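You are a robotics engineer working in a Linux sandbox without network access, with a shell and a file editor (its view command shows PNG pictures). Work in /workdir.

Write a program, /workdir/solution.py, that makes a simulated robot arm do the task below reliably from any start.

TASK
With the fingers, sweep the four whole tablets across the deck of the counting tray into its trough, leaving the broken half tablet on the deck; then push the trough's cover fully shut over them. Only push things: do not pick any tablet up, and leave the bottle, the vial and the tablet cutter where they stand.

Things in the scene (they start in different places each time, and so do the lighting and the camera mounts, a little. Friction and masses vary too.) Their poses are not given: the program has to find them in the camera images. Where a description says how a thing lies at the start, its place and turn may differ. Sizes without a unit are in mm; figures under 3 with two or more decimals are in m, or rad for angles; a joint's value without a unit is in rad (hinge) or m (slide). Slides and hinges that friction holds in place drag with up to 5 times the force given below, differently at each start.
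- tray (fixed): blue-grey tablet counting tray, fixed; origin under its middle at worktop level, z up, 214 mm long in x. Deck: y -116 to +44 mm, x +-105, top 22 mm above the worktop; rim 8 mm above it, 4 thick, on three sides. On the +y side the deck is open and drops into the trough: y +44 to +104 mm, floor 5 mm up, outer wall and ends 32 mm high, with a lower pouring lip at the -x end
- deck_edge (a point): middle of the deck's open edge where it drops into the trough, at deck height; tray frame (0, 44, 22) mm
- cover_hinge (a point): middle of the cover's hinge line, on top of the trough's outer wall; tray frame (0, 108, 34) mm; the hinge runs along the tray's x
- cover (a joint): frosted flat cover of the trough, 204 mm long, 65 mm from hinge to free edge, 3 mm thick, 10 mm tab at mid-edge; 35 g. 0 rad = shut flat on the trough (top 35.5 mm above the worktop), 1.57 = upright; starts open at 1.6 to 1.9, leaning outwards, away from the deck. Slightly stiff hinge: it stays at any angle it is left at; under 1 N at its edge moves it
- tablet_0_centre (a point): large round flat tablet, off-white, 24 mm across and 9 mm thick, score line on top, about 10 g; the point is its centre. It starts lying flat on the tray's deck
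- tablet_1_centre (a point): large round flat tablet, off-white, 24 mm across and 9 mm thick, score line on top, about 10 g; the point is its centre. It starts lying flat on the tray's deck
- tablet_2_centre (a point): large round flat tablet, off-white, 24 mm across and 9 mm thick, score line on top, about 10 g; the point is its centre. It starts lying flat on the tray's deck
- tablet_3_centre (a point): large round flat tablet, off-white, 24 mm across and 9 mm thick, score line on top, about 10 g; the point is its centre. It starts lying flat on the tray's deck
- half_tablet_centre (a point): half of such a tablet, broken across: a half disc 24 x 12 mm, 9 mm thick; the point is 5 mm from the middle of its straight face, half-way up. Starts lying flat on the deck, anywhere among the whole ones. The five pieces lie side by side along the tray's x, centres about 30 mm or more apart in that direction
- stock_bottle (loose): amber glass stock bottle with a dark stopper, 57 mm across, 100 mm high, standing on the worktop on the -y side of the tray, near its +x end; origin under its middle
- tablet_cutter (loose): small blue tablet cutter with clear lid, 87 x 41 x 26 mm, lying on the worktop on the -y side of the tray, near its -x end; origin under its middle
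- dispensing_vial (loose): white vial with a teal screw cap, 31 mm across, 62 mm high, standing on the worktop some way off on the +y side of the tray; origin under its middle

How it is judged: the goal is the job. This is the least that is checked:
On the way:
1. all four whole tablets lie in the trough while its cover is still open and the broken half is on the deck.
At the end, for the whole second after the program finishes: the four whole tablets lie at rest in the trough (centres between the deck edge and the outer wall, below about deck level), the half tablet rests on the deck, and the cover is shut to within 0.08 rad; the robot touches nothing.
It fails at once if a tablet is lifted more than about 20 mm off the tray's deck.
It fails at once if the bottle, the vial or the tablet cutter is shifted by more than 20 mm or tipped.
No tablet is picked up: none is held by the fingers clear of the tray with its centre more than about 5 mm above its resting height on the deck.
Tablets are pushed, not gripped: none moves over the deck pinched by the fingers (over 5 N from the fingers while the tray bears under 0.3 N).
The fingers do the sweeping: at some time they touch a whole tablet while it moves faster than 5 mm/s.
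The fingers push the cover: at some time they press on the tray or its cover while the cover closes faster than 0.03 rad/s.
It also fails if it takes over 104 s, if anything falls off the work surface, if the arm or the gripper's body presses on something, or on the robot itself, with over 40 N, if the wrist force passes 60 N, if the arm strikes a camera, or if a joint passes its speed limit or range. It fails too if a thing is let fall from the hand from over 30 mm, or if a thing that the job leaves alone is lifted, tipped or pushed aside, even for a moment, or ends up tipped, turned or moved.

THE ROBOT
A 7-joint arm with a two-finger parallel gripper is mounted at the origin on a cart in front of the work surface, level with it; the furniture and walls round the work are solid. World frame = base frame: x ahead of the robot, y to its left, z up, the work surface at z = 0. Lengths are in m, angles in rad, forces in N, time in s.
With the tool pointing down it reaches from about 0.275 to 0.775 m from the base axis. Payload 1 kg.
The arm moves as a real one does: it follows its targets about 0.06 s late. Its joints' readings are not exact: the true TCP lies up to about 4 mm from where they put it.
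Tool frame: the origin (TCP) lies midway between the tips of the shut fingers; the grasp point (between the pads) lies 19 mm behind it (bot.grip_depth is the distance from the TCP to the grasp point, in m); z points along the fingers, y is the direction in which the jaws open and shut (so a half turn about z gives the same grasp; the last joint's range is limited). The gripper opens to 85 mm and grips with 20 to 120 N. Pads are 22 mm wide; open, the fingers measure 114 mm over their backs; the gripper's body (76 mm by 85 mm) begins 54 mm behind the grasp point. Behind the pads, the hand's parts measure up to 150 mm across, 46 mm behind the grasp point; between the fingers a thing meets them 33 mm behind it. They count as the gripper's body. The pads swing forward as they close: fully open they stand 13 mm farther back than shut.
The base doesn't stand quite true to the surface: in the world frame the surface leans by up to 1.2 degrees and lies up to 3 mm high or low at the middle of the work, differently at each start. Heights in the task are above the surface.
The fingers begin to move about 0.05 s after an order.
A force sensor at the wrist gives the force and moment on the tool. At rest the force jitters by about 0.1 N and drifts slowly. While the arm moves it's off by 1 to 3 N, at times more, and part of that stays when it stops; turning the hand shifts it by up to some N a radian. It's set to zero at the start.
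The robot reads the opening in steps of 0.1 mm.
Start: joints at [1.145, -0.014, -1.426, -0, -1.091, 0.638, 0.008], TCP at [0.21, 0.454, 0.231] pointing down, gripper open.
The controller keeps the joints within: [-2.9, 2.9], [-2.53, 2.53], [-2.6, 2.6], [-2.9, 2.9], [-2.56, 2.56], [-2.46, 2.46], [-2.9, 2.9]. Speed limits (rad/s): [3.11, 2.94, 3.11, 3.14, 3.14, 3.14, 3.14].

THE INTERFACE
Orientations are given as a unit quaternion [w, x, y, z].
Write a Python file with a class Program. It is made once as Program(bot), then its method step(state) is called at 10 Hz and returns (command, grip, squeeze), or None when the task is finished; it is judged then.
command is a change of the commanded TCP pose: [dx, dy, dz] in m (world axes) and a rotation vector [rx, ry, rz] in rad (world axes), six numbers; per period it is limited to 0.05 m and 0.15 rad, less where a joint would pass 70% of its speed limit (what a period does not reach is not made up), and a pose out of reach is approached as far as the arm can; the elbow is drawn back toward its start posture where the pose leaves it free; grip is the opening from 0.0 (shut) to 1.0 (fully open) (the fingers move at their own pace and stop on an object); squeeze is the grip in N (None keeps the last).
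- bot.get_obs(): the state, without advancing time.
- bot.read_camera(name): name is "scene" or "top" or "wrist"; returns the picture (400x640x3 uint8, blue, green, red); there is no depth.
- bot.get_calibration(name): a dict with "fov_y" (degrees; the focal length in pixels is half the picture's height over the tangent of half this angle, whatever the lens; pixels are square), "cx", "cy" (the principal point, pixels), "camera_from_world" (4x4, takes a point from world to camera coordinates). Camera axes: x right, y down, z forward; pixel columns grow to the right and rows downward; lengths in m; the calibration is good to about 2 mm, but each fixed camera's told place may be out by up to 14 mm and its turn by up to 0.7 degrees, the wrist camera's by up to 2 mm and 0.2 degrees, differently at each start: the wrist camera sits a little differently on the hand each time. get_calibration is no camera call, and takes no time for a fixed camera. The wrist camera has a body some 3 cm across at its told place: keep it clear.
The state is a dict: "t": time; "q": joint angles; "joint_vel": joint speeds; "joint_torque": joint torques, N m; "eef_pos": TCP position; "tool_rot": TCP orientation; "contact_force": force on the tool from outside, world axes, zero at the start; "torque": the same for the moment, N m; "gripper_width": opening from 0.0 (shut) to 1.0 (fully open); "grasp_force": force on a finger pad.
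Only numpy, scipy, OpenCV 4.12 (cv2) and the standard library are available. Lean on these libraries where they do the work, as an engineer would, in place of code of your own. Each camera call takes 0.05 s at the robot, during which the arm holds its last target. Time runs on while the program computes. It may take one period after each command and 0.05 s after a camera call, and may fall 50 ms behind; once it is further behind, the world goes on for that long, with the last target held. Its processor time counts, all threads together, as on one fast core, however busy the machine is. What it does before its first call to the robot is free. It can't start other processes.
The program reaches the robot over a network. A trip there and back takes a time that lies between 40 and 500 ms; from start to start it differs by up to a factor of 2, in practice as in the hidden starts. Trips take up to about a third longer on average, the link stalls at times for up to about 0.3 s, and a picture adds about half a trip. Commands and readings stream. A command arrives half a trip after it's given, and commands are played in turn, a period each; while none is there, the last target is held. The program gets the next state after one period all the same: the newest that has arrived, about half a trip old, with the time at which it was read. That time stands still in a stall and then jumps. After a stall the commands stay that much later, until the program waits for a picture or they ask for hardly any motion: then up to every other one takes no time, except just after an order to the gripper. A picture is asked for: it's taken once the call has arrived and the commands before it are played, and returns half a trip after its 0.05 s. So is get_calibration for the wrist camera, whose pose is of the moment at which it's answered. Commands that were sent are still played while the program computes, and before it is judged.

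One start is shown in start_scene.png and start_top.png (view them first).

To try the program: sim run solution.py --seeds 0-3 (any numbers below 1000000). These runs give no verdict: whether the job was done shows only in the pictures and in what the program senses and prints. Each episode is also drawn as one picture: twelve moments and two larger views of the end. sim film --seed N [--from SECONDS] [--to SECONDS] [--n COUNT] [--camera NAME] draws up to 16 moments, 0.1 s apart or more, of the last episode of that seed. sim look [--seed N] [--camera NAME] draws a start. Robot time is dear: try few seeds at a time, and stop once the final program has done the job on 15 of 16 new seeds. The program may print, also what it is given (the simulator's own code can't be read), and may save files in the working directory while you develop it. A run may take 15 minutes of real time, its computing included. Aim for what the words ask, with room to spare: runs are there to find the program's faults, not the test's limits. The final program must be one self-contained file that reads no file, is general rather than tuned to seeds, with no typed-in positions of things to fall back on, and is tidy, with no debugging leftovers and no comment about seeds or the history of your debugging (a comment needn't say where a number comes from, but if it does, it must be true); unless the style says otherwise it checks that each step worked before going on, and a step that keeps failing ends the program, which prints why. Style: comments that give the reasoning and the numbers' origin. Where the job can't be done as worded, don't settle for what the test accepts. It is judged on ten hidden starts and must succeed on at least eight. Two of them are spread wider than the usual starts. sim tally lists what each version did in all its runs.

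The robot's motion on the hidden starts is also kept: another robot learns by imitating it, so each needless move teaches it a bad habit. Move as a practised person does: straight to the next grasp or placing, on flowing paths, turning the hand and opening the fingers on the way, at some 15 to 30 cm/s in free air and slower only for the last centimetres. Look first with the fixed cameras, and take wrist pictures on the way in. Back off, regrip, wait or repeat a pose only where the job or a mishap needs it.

View /workdir/start_scene.png

View /workdir/start_top.png

```bash
cd /workdir; ls -la; sim --help; nproc; python3 -V
```

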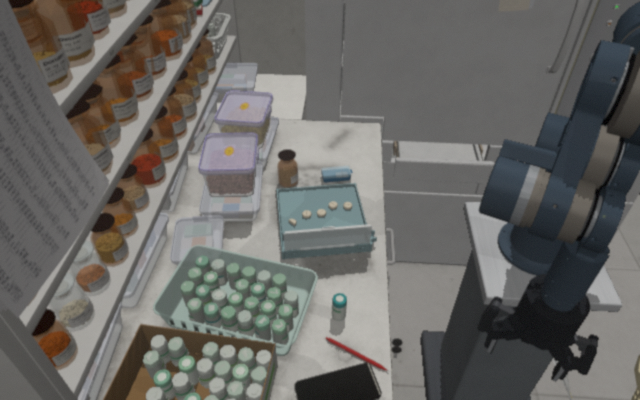

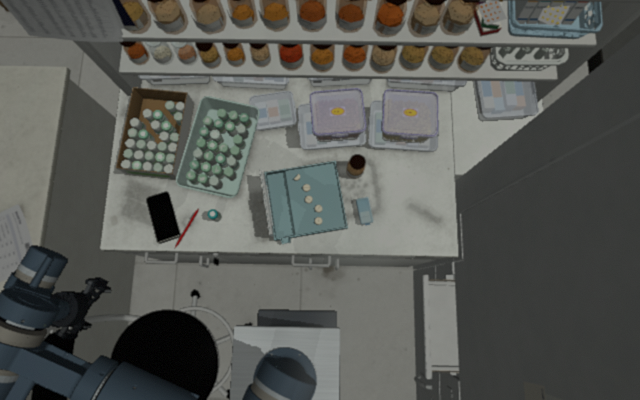

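```text
total 668
drwxr-xr-x  3 agent agent   4096 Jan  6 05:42 .
drwxr-xr-x 23 root  root    4096 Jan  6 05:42 ..
drwxr-xr-x  2 agent agent   4096 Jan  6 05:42 pics
-rw-r--r--  1 agent agent 351988 Jan  1  1970 start_scene.png
-rw-r--r--  1 agent agent 319347 Jan  1  1970 start_top.png
usage: sim [-h] {run,look,film,tally} ...

positional arguments:
  {run,look,film,tally}

options:
  -h, --help            show this help message and exit
4
Python 3.13.15
```

```bash
cd /workdir; sim run --help; sim look --help; sim film --help; ls pics; for s in 1 2 3 4 5 6; do sim look --seed $s --camera top; done; sim look --seed 0 --camera wrist
```

```text
usage: sim run [-h] [--seeds SEEDS] [--film] program

positional arguments:
  program

options:
  -h, --help     show this help message and exit
  --seeds SEEDS
  --film
usage: sim look [-h] [--seed SEED] [--camera CAMERA]

options:
  -h, --help       show this help message and exit
  --seed SEED
  --camera CAMERA
usage: sim film [-h] [--seed SEED] [--from START] [--to STOP] [--n N]
                [--camera CAMERA]

options:
  -h, --help       show this help message and exit
  --seed SEED
  --from START
  --to STOP
  --n N
  --camera CAMERA
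picture: /workdir/pics/look_1.png
picture: /workdir/pics/look_2.png
picture: /workdir/pics/look_3.png
picture: /workdir/pics/look_4.png
picture: /workdir/pics/look_5.png
picture: /workdir/pics/look_6.png
picture: /workdir/pics/look_7.png
```

```bash
cd /workdir; python3 -c "
import cv2,numpy as np
ims=[cv2.imread(f'pics/look_{i}.png') for i in range(1,7)]
print([i.shape for i in ims])
cv2.imwrite('m.png',np.vstack([np.hstack(ims[0:2]),np.hstack(ims[2:4]),np.hstack(ims[4:6])]))"
```

View /workdir/m.png

View /workdir/pics/look_7.png

```text
[(400, 640, 3), (400, 640, 3), (400, 640, 3), (400, 640, 3), (400, 640, 3), (400, 640, 3)]
```

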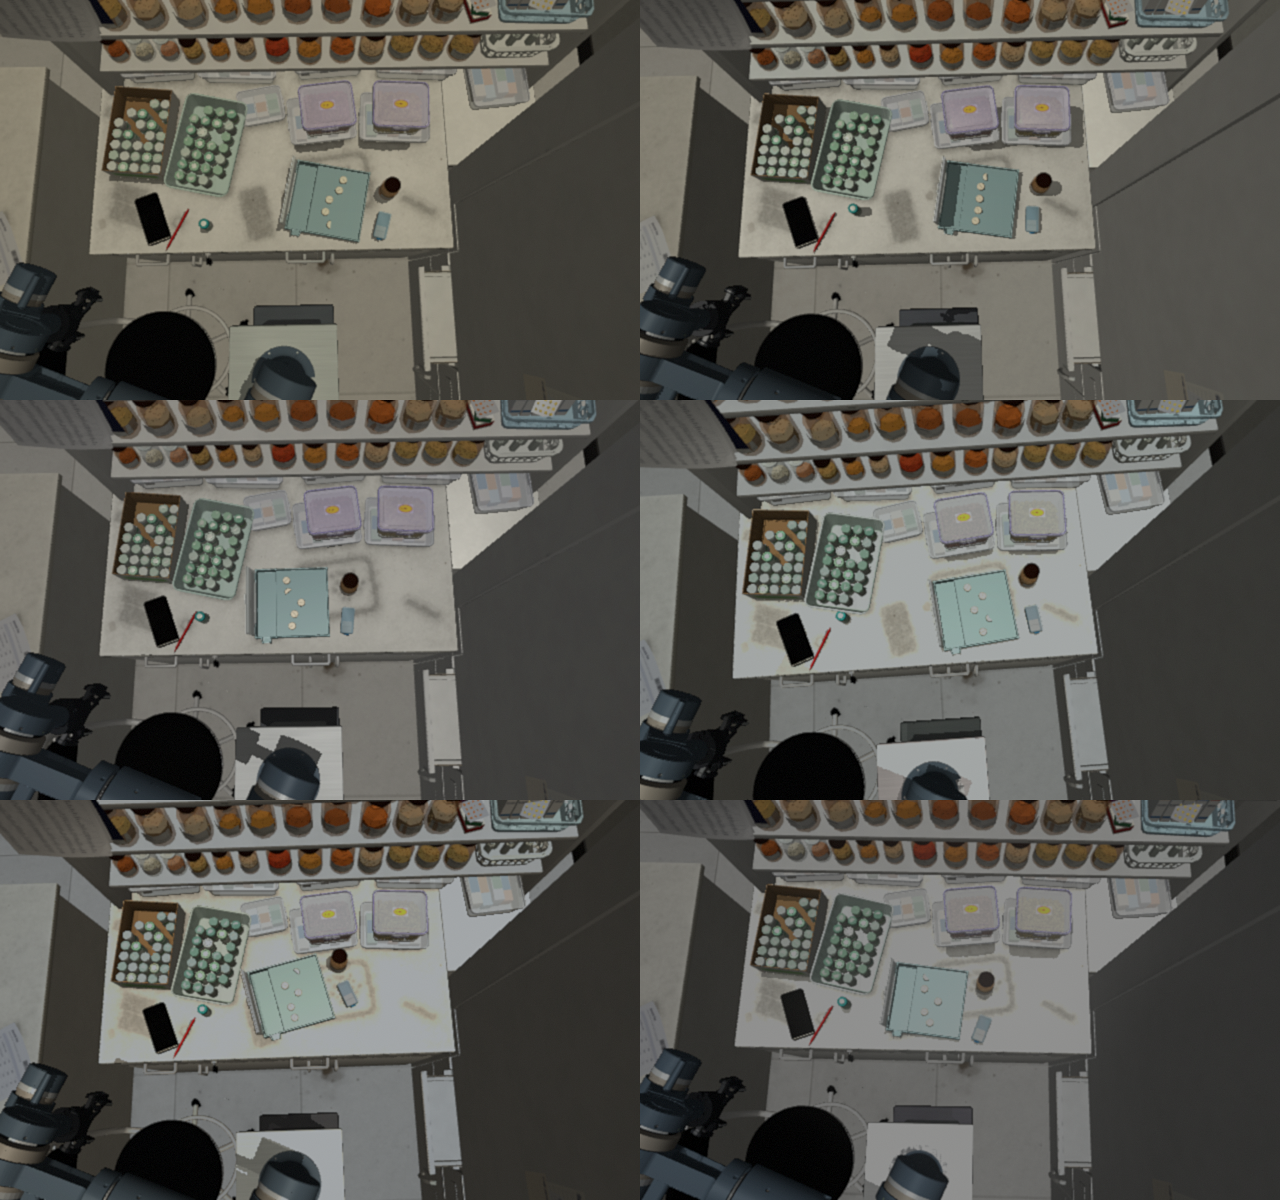

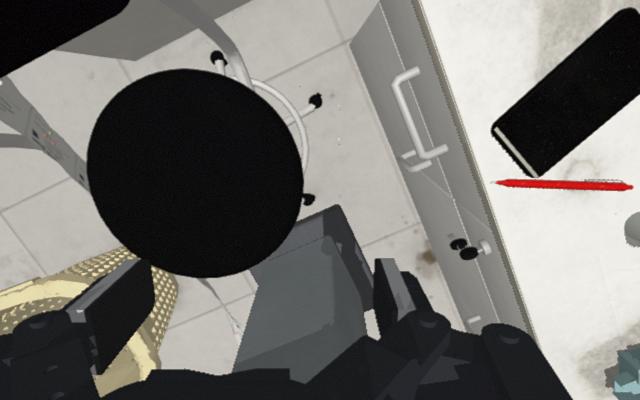

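```bash
cd /workdir; mkdir -p d; cat > p0.py <<'E'
import numpy as np, cv2, pickle, time
np.set_printoptions(precision=4,suppress=True)
class Program:
    def __init__(s,bot):
        s.bot=bot
        o=bot.get_obs(); print(o, bot.grip_depth)
        D={}
        for n in ['top','scene','wrist']:
            D[n]=(bot.read_camera(n),bot.get_calibration(n)); print(n,D[n][1], bot.get_obs()['t'])
        D['o']=o
        pickle.dump(D,open(f'd/s_{time.time():.0f}.pkl','wb'))
        from scipy.spatial.transform import Rotation as R
        T=np.eye(4);q=o['tool_rot'];T[:3,:3]=R.from_quat([*q[1:],q[0]]).as_matrix();T[:3,3]=o['eef_pos']
        print(T);print(np.linalg.inv(np.array(D['wrist'][1]['camera_from_world'])@T))
        for n in ['top','scene']: print(np.linalg.inv(D[n][1]['camera_from_world']))
    def step(s,st): return None
E
sim run p0.py --seeds 0; ls d
```

```text
seed 0: ran (2.64 s)
  peaks (forces smoothed over 0.04 s; joint_speed as a share of its limit): {'wrist_N': 0.02, 'joint_speed': 0.0}
  printed:
    {'t': 0.0, 'q': array([ 1.1446, -0.0137, -1.4268,  0.0001, -1.0915,  0.6384,  0.0076]), 'joint_vel': array([-0.0011, -0.0004, -0.001 , -0.    ,  0.0005,  0.0016, -0.    ]), 'joint_torque': array([ -0.143 , -35.9922,  28.9711,  -1.1062,   1.8808,   0.0383,
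             0.0371]), 'eef_pos': array([0.21  , 0.4534, 0.2307]), 'tool_rot': array([ 0.0003,  0.8427,  0.5384, -0.0006]), 'contact_force': array([0., 0., 0.]), 'torque': array([-0.0014, -0.0009, -0.0021]), 'grasp_force': 0.0, 'gripper_width': 0.9999765807962527} 0.0187
    top {'fov_y': 49.41488584862461, 'cx': 316.63627097912087, 'cy': 196.6118146260398, 'camera_from_world': array([[-0.0101, -0.9999, -0.0107, -0.078 ],
           [-0.9787,  0.012 , -0.2051,  0.5592],
           [ 0.2052,  0.0084, -0.9787,  1.258 ],
           [ 0.    ,  0.    ,  0.    ,  1.    ]])} 0.2667
    scene {'fov_y': 44.604268234442394, 'cx': 318.608078977288, 'cy': 197.73997394263628, 'camera_from_world': array([[-0.9999, -0.0018, -0.0123,  0.5146],
           [ 0.0079,  0.6705, -0.7418,  0.1098],
           [ 0.0096, -0.7419, -0.6705,  1.1893],
           [ 0.    ,  0.    ,  0.    ,  1.    ]])} 0.6417
    wrist {'fov_y': 57.05056366097637, 'cx': 322.80504585163413, 'cy': 196.68134988277444, 'camera_from_world': array([[ 0.9078, -0.4195,  0.0004, -0.0242],
           [-0.4037, -0.8734,  0.2725,  0.4449],
           [-0.1139, -0.2475, -0.9622,  0.5142],
           [ 0.    ,  0.    ,  0.    ,  1.    ]])} 1.2333
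    [[ 0.4203  0.9074 -0.0006  0.21  ]
     [ 0.9074 -0.4203 -0.0012  0.4534]
     [-0.0013 -0.     -1.      0.2307]
     [ 0.      0.      0.      1.    ]]
    [[ 0.001  -0.9625 -0.2712  0.0683]
     [ 1.      0.0008  0.0007  0.0235]
     [-0.0005 -0.2712  0.9625 -0.143 ]
     [ 0.      0.      0.      1.    ]]
    [[-0.0101 -0.9787  0.2052  0.2883]
     [-0.9999  0.012   0.0084 -0.0952]
     [-0.0107 -0.2051 -0.9787  1.345 ]
     [ 0.      0.      0.      1.    ]]
    [[-0.9999  0.0079  0.0096  0.5022]
     [-0.0018  0.6705 -0.7419  0.8096]
     [-0.0123 -0.7418 -0.6705  0.8852]
     [ 0.      0.      0.      1.    ]]
1 run
s_1799214219.pkl
```

```bash
cd /workdir; for s in $(seq 7 30); do sim look --seed $s --camera top >/dev/null; done; ls pics | wc -l; cat > t1.py <<'E'
import cv2,numpy as np,glob
ims=[cv2.imread(f'pics/look_{i}.png')[110:270,180:440] for i in list(range(1,7))+list(range(8,32))]
m=np.vstack([np.hstack(ims[i:i+6]) for i in range(0,30,6)])
cv2.imwrite('m.png',m)
E
python3 t1.py
```

View /workdir/m.png

```text
31
```

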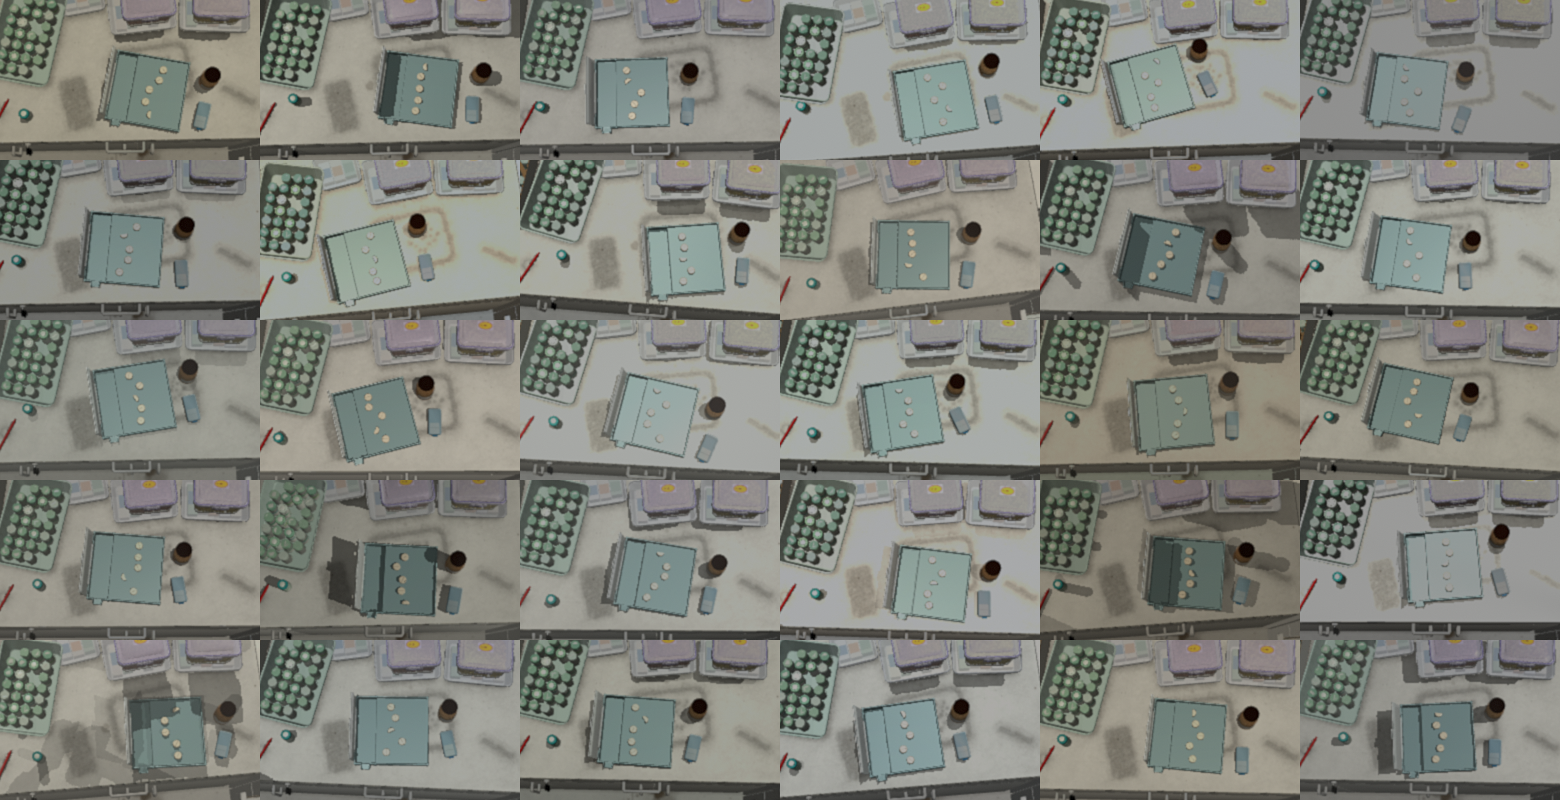

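```bash
cd /workdir; cat > t2.py <<'E'
import cv2,numpy as np,glob,pickle,time
D=pickle.load(open(glob.glob('d/s_*')[0],'rb'))
cal=D['top'][1]
def project(cal,P):
    T=np.array(cal['camera_from_world']);f=200/np.tan(np.radians(cal['fov_y'])/2)
    c=P@T[:3,:3].T+T[:3,3]
    return c[...,:2]/c[...,2:]*f+[cal['cx'],cal['cy']]
def find(img,cal):
    res=.004
    xs=np.arange(.2,.9,res);ys=np.arange(-.55,.55,res)
    X,Y=np.meshgrid(xs,ys,indexing='ij')
    uv=project(cal,np.stack([X,Y,X*0+.025],-1)).astype('f4')
    o=cv2.remap(cv2.GaussianBlur(img,(0,0),.7).astype('f4'),uv[...,0],uv[...,1],cv2.INTER_LINEAR,borderMode=cv2.BORDER_REPLICATE)
    L=np.log(o+12)
    teal=.5*(L[...,0]+L[...,1])-L[...,2]
    teal=cv2.medianBlur(teal,5)
    k=np.arange(-45,46)*res
    A,B=np.meshgrid(k,k,indexing='ij')
    best=[]
    for yaw in np.radians(np.arange(-42,43,3)):
        u=A*np.cos(yaw)+B*np.sin(yaw);v=-A*np.sin(yaw)+B*np.cos(yaw)+.006
        d=np.maximum(abs(u)-.107,abs(v)-.114)
        ins=(d<0).astype('f4'); m=(d<.02).astype('f4')
        w=m/m.sum(); t=(ins-(ins*w).sum())*w; t/=np.sqrt(((ins-(ins*w).sum())**2*w).sum())
        cov=cv2.filter2D(teal,-1,t); mu=cv2.filter2D(teal,-1,w); var=cv2.filter2D(teal*teal,-1,w)-mu*mu
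        s=cov/np.sqrt(np.maximum(var,0)+.01**2)
        i,j=np.unravel_index(s.argmax(),s.shape)
        best.append((s[i,j],xs[i],ys[j],yaw,s))
    b=max(best,key=lambda b:b[0])
    S=np.max([q[4] for q in best],0); S[np.hypot(X-b[1],Y-b[2])<.12]=0
    return b[:4],S.max()
out=[]
for i in list(range(1,7))+list(range(8,32)):
    im=cv2.imread(f'pics/look_{i}.png');t=time.time();b,s2=find(im,cal);print(i,np.round(b,3),round(s2,2),round(time.time()-t,2))
    c,s=np.cos(b[3]),np.sin(b[3])
    P=np.array([[b[1]+c*u-s*v,b[2]+s*u+c*v,.025] for u,v in[(-.107,-.12),(.107,-.12),(.107,.108),(-.107,.108)]])
    cv2.polylines(im,[project(cal,P).round().astype('i4')],True,(0,0,255))
    out.append(im[110:270,180:440])
cv2.imwrite('m.png',np.vstack([np.hstack(out[i:i+6]) for i in range(0,30,6)]))
E
python3 t2.py
```

View /workdir/m.png

```text
1 [ 0.825  0.556 -0.11  -0.209] 0.65 0.41
2 [ 0.856  0.56  -0.146 -0.157] 0.59 0.34
3 [0.835 0.548 0.002 0.052] 0.6 0.36
4 [ 0.877  0.524 -0.134  0.157] 0.63 0.3
5 [0.833 0.572 0.002 0.262] 0.63 0.36
6 [ 0.843  0.556  0.014 -0.157] 0.47 0.45
8 [ 0.86   0.56  -0.038 -0.105] 0.65 0.38
9 [0.745 0.524 0.018 0.209] 0.73 0.41
10 [ 0.889  0.528 -0.166  0.052] 0.52 0.4
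11 [ 0.85   0.544 -0.066 -0.052] 0.59 0.43
12 [ 0.835  0.544 -0.03  -0.209] 0.63 0.4
13 [ 0.898  0.544  0.002 -0.157] 0.6 0.4
14 [ 0.831  0.592 -0.07   0.157] 0.54 0.4
15 [ 0.845  0.528 -0.01   0.262] 0.62 0.38
16 [ 0.763  0.544 -0.074 -0.209] 0.44 0.38
17 [ 0.88   0.544 -0.034  0.157] 0.5 0.4
18 [ 0.854  0.548 -0.066  0.105] 0.58 0.39
19 [ 0.859  0.58   0.006 -0.209] 0.57 0.4
20 [ 0.887  0.564 -0.042 -0.105] 0.59 0.4
21 [ 0.84   0.528 -0.086 -0.052] 0.63 0.4
22 [ 0.892  0.536 -0.074 -0.157] 0.59 0.42
23 [ 0.858  0.516 -0.122 -0.157] 0.59 0.39
24 [ 0.848  0.548 -0.11  -0.105] 0.61 0.38
25 [ 0.654  0.576 -0.094  0.052] 0.45 0.37
26 [ 0.832  0.548 -0.17   0.052] 0.62 0.4
27 [ 0.884  0.556 -0.062 -0.052] 0.6 0.4
28 [ 0.883  0.556 -0.014 -0.105] 0.6 0.41
29 [ 0.866  0.532 -0.034  0.157] 0.62 0.4
30 [ 0.885  0.54  -0.11  -0.105] 0.59 0.4
31 [ 0.848  0.532 -0.078  0.052] 0.6 0.42
```

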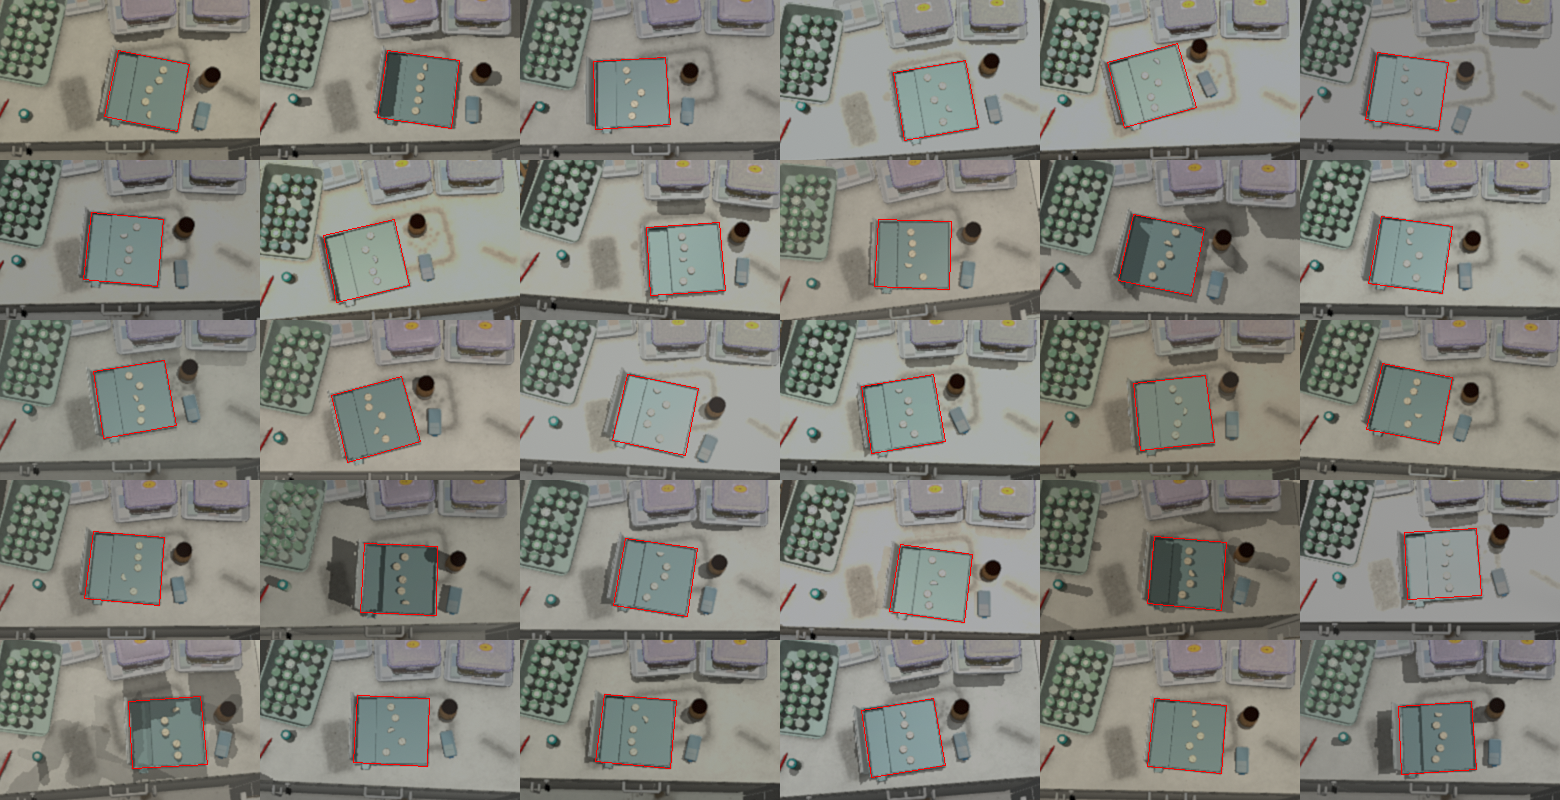

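```bash
cd /workdir; sed -n '/^def project/,/return b\[:4\]/p' t2.py > common.txt; cat > p1.py <<E
import numpy as np, cv2, pickle, time
from scipy.spatial.transform import Rotation as R
np.set_printoptions(precision=4,suppress=True)
$(cat common.txt)
def pose(o):
    T=np.eye(4);q=o['tool_rot'];T[:3,:3]=R.from_quat([*q[1:],q[0]]).as_matrix();T[:3,3]=o['eef_pos'];return T
class Program:
    def __init__(s,bot):
        s.bot=bot; s.g=s.run()
    def step(s,st):
        s.st=st
        return next(s.g,None)
    def move(s,p,r,T,grip):
        n=int(T*10);u=np.linspace(0,1,n+1);u=u*u*(3-2*u)
        dp=p-s.p;dr=(r*s.r.inv()).as_rotvec()
        for d in np.diff(u): yield np.r_[dp*d,dr*d],grip,20
        s.p,s.r=p,r
    def run(s):
        b=s.bot;T=pose(s.st);s.p=T[:3,3];s.r=R.from_matrix(T[:3,:3])
        D={'top':(b.read_camera('top'),b.get_calibration('top')),'scene':(b.read_camera('scene'),b.get_calibration('scene')),'w':[]}
        D['he']=np.linalg.inv(np.array(b.get_calibration('wrist')['camera_from_world'])@T);print(D['he'])
        (sc,x,y,yaw),_=find(*D['top']);D['tray']=(x,y,yaw);print(D['tray'])
        Rz=R.from_euler('z',yaw);r=Rz*R.from_matrix([[0,1,0],[1,0,0],[0,0,-1]])
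        for p,Tm,g in [((-.02,-.02,.17),3.2,0.1),((-.02,-.03,.12),1,.1)]:
            yield from s.move(np.array([x,y,0])+Rz.apply(p),r,Tm,g)
            yield np.zeros(6),g,20
            t0=s.st['t'];im=b.read_camera('wrist');o1=b.get_obs();c=b.get_calibration('wrist');o=b.get_obs()
            print(t0,o1['t'],o['t'],o1['eef_pos']-s.p,o['eef_pos']-s.p,o['q'],o['contact_force'],o['gripper_width']);print(np.linalg.inv(np.array(c['camera_from_world'])@pose(o)))
            D['w'].append((im,c,o))
        pickle.dump(D,open(f'd/w_{x:.3f}_{y:.3f}.pkl','wb'))
E
sim run p1.py --seeds 0,8,24,25,20; ls d
```

```text
seed 0: ran (8.08 s, 0.22 s of it while the program computed)
  peaks (forces smoothed over 0.04 s; joint_speed as a share of its limit): {'wrist_N': 0.61, 'joint_speed': 0.24}
  printed:
    [[ 0.001  -0.9625 -0.2712  0.0683]
     [ 1.      0.0008  0.0007  0.0235]
     [-0.0005 -0.2712  0.9625 -0.143 ]
     [ 0.      0.      0.      1.    ]]
    (np.float64(0.5440000000000003), np.float64(-0.033999999999999586), np.float64(-0.20943951023931956))
    4.375 4.7583 4.975 [-0.0002  0.0002  0.0004] [0.     0.0002 0.0004] [-0.0879  0.0693 -1.4715  0.0012 -1.0271  0.5738 -1.4493] [-0.3422  0.0531 -0.189 ] 0.09969555035128803
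    [[ 0.0009 -0.9625 -0.2712  0.0683]
     [ 1.      0.0008  0.0007  0.0235]
     [-0.0005 -0.2712  0.9625 -0.143 ]
     [ 0.      0.      0.      1.    ]]
    6.075 6.4583 6.675 [-0.0001  0.0002  0.0003] [-0.      0.0002  0.0003] [-0.107   0.0971 -1.5474  0.0012 -0.995   0.5026 -1.4684] [-0.2589  0.1312  0.2299] 0.09969555035128803
    [[ 0.0009 -0.9625 -0.2712  0.0683]
     [ 1.      0.0008  0.0007  0.0235]
     [-0.0005 -0.2712  0.9625 -0.143 ]
     [ 0.      0.      0.      1.    ]]
seed 8: ran (9.52 s, 0.22 s of it while the program computed)
  peaks (forces smoothed over 0.04 s; joint_speed as a share of its limit): {'wrist_N': 0.53, 'joint_speed': 0.28}
  printed:
    [[ 0.0009 -0.9625 -0.2712  0.0683]
     [ 1.      0.0008  0.0007  0.0235]
     [-0.0005 -0.2712  0.9625 -0.143 ]
     [ 0.      0.      0.      1.    ]]
    (np.float64(0.5200000000000002), np.float64(-0.005999999999999561), np.float64(0.15707963267948966))
    4.9417 5.5583 5.9333 [-0.0002  0.0001  0.0005] [0.0002 0.0002 0.0006] [-0.0505  0.0153 -1.5231  0.0013 -1.0511  0.5523 -1.7782] [ 0.418  -0.195   0.0852] 0.09969555035128803
    [[ 0.0009 -0.9625 -0.2712  0.0683]
     [ 1.      0.0008  0.0007  0.0235]
     [-0.0005 -0.2712  0.9625 -0.143 ]
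     [ 0.      0.      0.      1.    ]]
    7.0417 7.65 8.0333 [-0.      0.0003  0.0003] [-0.      0.0003  0.0003] [-0.0697  0.0527 -1.5914  0.0013 -1.0133  0.4851 -1.7976] [ 0.381  -0.0425  0.1661] 0.09969555035128803
    [[ 0.0009 -0.9625 -0.2712  0.0683]
     [ 1.      0.0008  0.0007  0.0235]
     [-0.0004 -0.2712  0.9625 -0.143 ]
     [ 0.      0.      0.      1.    ]]
seed 24: ran (9.41 s, 0.22 s of it while the program computed)
  peaks (forces smoothed over 0.04 s; joint_speed as a share of its limit): {'wrist_N': 0.56, 'joint_speed': 0.29}
  printed:
    [[ 0.0009 -0.9625 -0.2712  0.0683]
     [ 1.      0.0008  0.0007  0.0235]
     [-0.0005 -0.2712  0.9625 -0.143 ]
     [ 0.      0.      0.      1.    ]]
    (np.float64(0.5320000000000003), np.float64(-0.07799999999999963), np.float64(0.05235987755982989))
    4.9 5.5 5.8583 [-0.0002  0.0002  0.0005] [0.0003 0.0002 0.001 ] [-0.184   0.0689 -1.4709  0.0012 -1.027   0.5743 -1.8071] [-0.1239 -0.0393  0.1204] 0.09969555035128803
    [[ 0.0009 -0.9625 -0.2712  0.0683]
     [ 1.      0.0008  0.0007  0.0235]
     [-0.0005 -0.2712  0.9625 -0.143 ]
     [ 0.      0.      0.      1.    ]]
    6.95 7.5583 7.925 [-0.      0.0003  0.0003] [-0.      0.0003  0.0003] [-0.2024  0.1077 -1.5367  0.0013 -0.9906  0.5076 -1.8256] [-0.0501 -0.0358 -0.0391] 0.09969555035128803
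    [[ 0.0009 -0.9625 -0.2712  0.0683]
     [ 1.      0.0008  0.0007  0.0235]
     [-0.0005 -0.2712  0.9625 -0.143 ]
     [ 0.      0.      0.      1.    ]]
seed 25: ran (8.82 s, 0.27 s of it while the program computed)
  peaks (forces smoothed over 0.04 s; joint_speed as a share of its limit): {'wrist_N': 0.67, 'joint_speed': 0.34}
  printed:
    [[ 0.0009 -0.9627 -0.2705  0.0685]
     [ 1.      0.0008  0.0007  0.0235]
     [-0.0005 -0.2705  0.9627 -0.1434]
     [ 0.      0.      0.      1.    ]]
    (np.float64(0.5040000000000002), np.float64(-0.19799999999999973), np.float64(-0.05235987755982989))
    4.7 5.2 5.4917 [-0.0003  0.0002  0.0005] [-0.0001  0.0003  0.0007] [-0.4155  0.089  -1.4519  0.0011 -1.0174  0.5837 -1.9338] [-0.1562 -0.0232 -0.1099] 0.09969555035128803
    [[ 0.0009 -0.9625 -0.2712  0.0683]
     [ 1.      0.0008  0.0007  0.0235]
     [-0.0005 -0.2712  0.9625 -0.143 ]
     [ 0.      0.      0.      1.    ]]
    6.5833 7.0833 7.3833 [-0.      0.0003  0.0002] [-0.      0.0003  0.0003] [-0.4329  0.1314 -1.5126  0.0012 -0.9804  0.5183 -1.9514] [-0.1795  0.1699  0.4386] 0.09969555035128803
    [[ 0.0009 -0.9625 -0.2712  0.0683]
     [ 1.      0.0008  0.0007  0.0235]
     [-0.0005 -0.2712  0.9625 -0.143 ]
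     [ 0.      0.      0.      1.    ]]
seed 20: ran (8.67 s, 0.2 s of it while the program computed)
  peaks (forces smoothed over 0.04 s; joint_speed as a share of its limit): {'wrist_N': 0.53, 'joint_speed': 0.3}
  printed:
    [[ 0.0009 -0.9627 -0.2705  0.0685]
     [ 1.      0.0008  0.0007  0.0235]
     [-0.0005 -0.2705  0.9627 -0.1434]
     [ 0.      0.      0.      1.    ]]
    (np.float64(0.5040000000000002), np.float64(-0.12599999999999967), np.float64(-0.05235987755982989))
    4.5917 5.0833 5.3667 [-0.0003  0.0002  0.0005] [0.     0.0002 0.0007] [-0.2846  0.0144 -1.524   0.0012 -1.0504  0.5528 -1.8029] [-0.3713 -0.0365 -0.0026] 0.09969555035128803
    [[ 0.0009 -0.9625 -0.2712  0.0683]
     [ 1.      0.0008  0.0007  0.0235]
     [-0.0005 -0.2712  0.9625 -0.143 ]
     [ 0.      0.      0.      1.    ]]
    6.4583 6.9417 7.2333 [-0.      0.0003  0.0003] [-0.      0.0003  0.0003] [-0.3037  0.0532 -1.591   0.0012 -1.0125  0.4858 -1.8221] [-0.2553 -0.0432 -0.0343] 0.09969555035128803
    [[ 0.0009 -0.9625 -0.2712  0.0683]
     [ 1.      0.0008  0.0007  0.0235]
     [-0.0005 -0.2712  0.9625 -0.143 ]
     [ 0.      0.      0.      1.    ]]
seed 0 drawn, picture: /workdir/pics/film_6_0.png
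seed 8 drawn, picture: /workdir/pics/film_6_8.png
seed 20 drawn, picture: /workdir/pics/film_6_20.png
seed 24 drawn, picture: /workdir/pics/film_6_24.png
seed 25 drawn, picture: /workdir/pics/film_6_25.png
5 run
s_1799214219.pkl
w_0.504_-0.126.pkl
w_0.504_-0.198.pkl
w_0.520_-0.006.pkl
w_0.532_-0.078.pkl
w_0.544_-0.034.pkl
```

```bash
cd /workdir; python3 -c "
import cv2,numpy as np,glob,pickle
r=[]
for f in sorted(glob.glob('d/w_*')):
    D=pickle.load(open(f,'rb')); r.append(np.hstack([w[0] for w in D['w']])); print(f,D['w'][0][1]['fov_y'],D['w'][0][1]['cx'],D['w'][0][1]['cy'])
cv2.imwrite('m.png',np.vstack(r))"
```

View /workdir/m.png

View /workdir/pics/film_6_0.png

```text
d/w_0.504_-0.126.pkl 57.05056366097637 322.80504585163413 196.68134988277444
d/w_0.504_-0.198.pkl 57.05056366097637 322.80504585163413 196.68134988277444
d/w_0.520_-0.006.pkl 57.05056366097637 322.80504585163413 196.68134988277444
d/w_0.532_-0.078.pkl 57.05056366097637 322.80504585163413 196.68134988277444
d/w_0.544_-0.034.pkl 57.05056366097637 322.80504585163413 196.68134988277444
```

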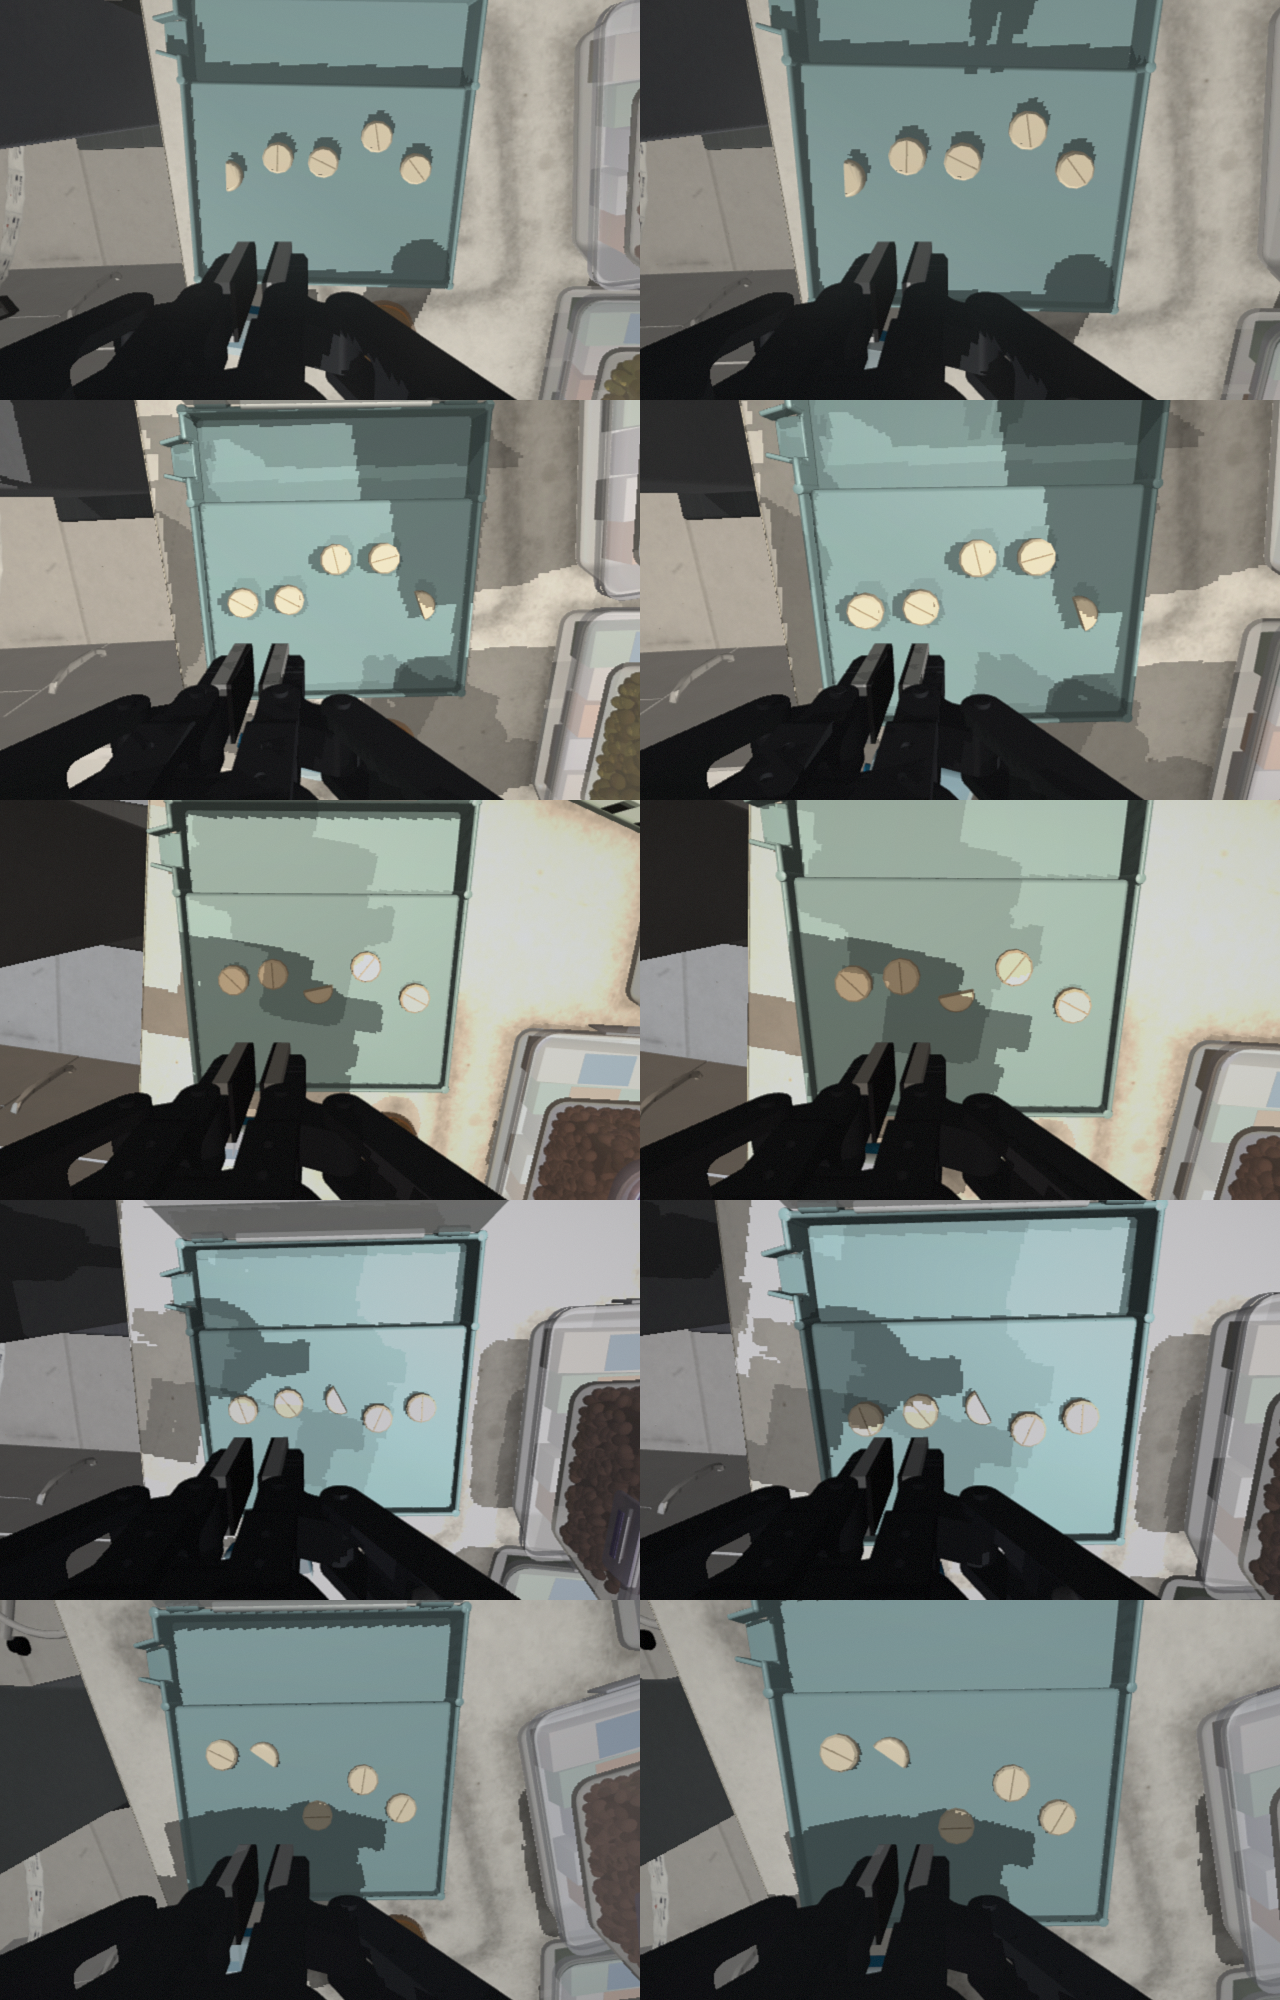

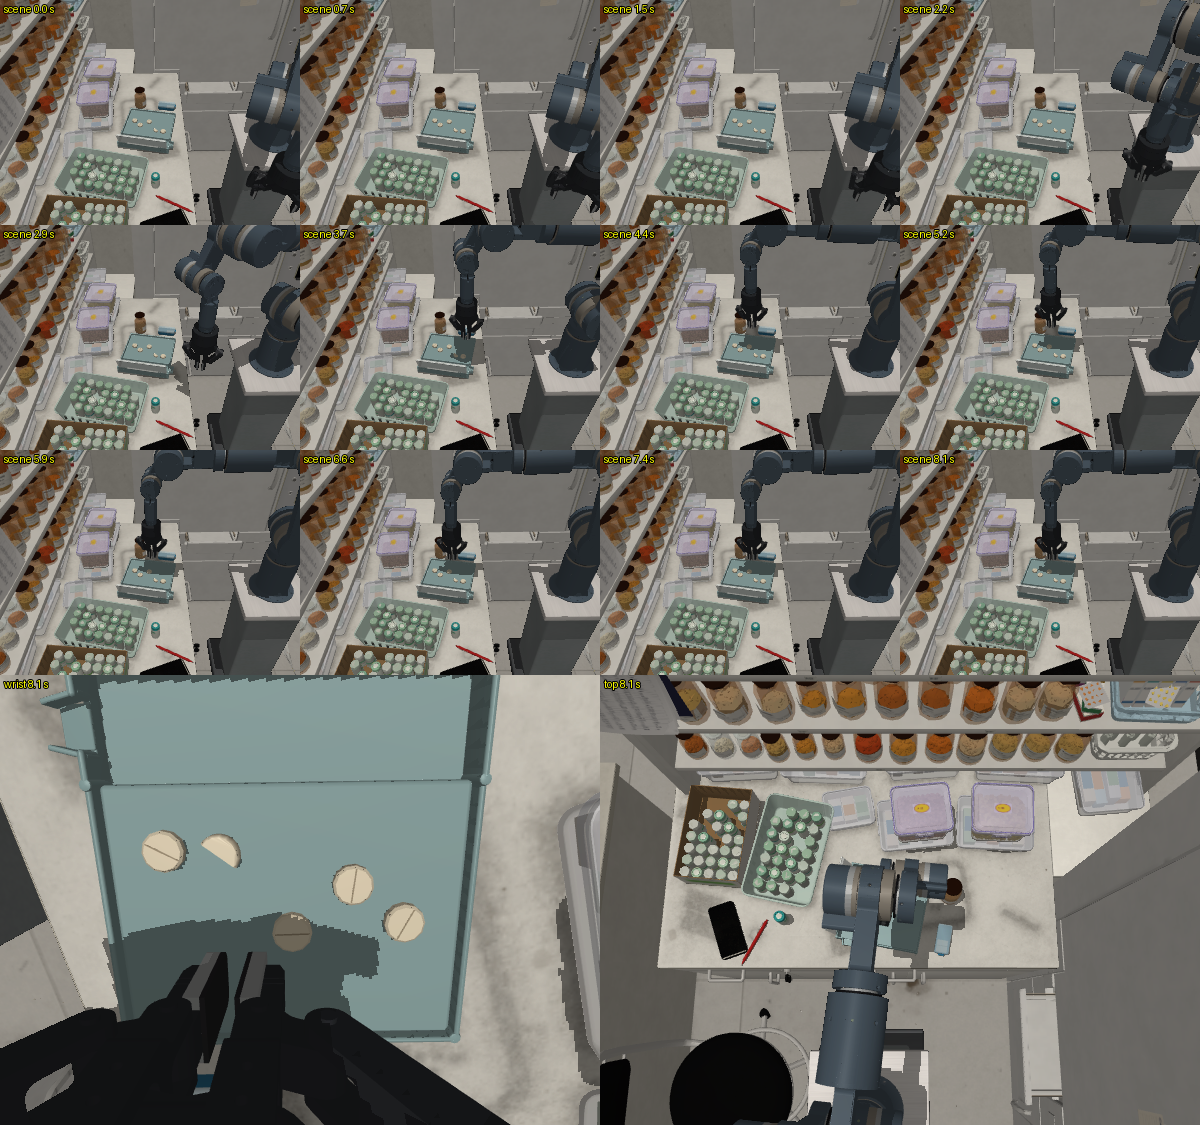

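```bash
cd /workdir; python3 -c "
import cv2,numpy as np,glob,pickle
r=[];q=[]
for f in sorted(glob.glob('d/w_*')):
    D=pickle.load(open(f,'rb')); im=D['w'][0][0]; r.append(im)
    L=np.log(cv2.GaussianBlur(im.astype('f4'),(0,0),.7)+8); t=.5*(L[...,0]+L[...,1])-L[...,2]; t2=L[...,1]-L[...,2]
    q.append(np.hstack([np.clip(128+t*400,0,255)[:330,100:540],np.clip(128+t2*400,0,255)[:330,100:540]]))
cv2.imwrite('m.png',cv2.resize(r[3][:340,130:510],None,fx=4,fy=4,interpolation=cv2.INTER_CUBIC))
q.append(q[0]*0)
cv2.imwrite('m2.png',np.hstack([np.vstack(q[:3]),np.vstack(q[3:])]))
"
```

View /workdir/m.png

View /workdir/m2.png

```text
[ WARN:0@0.210] global loadsave.cpp:1063 imwrite_ Unsupported depth image for selected encoder is fallbacked to CV_8U.
```

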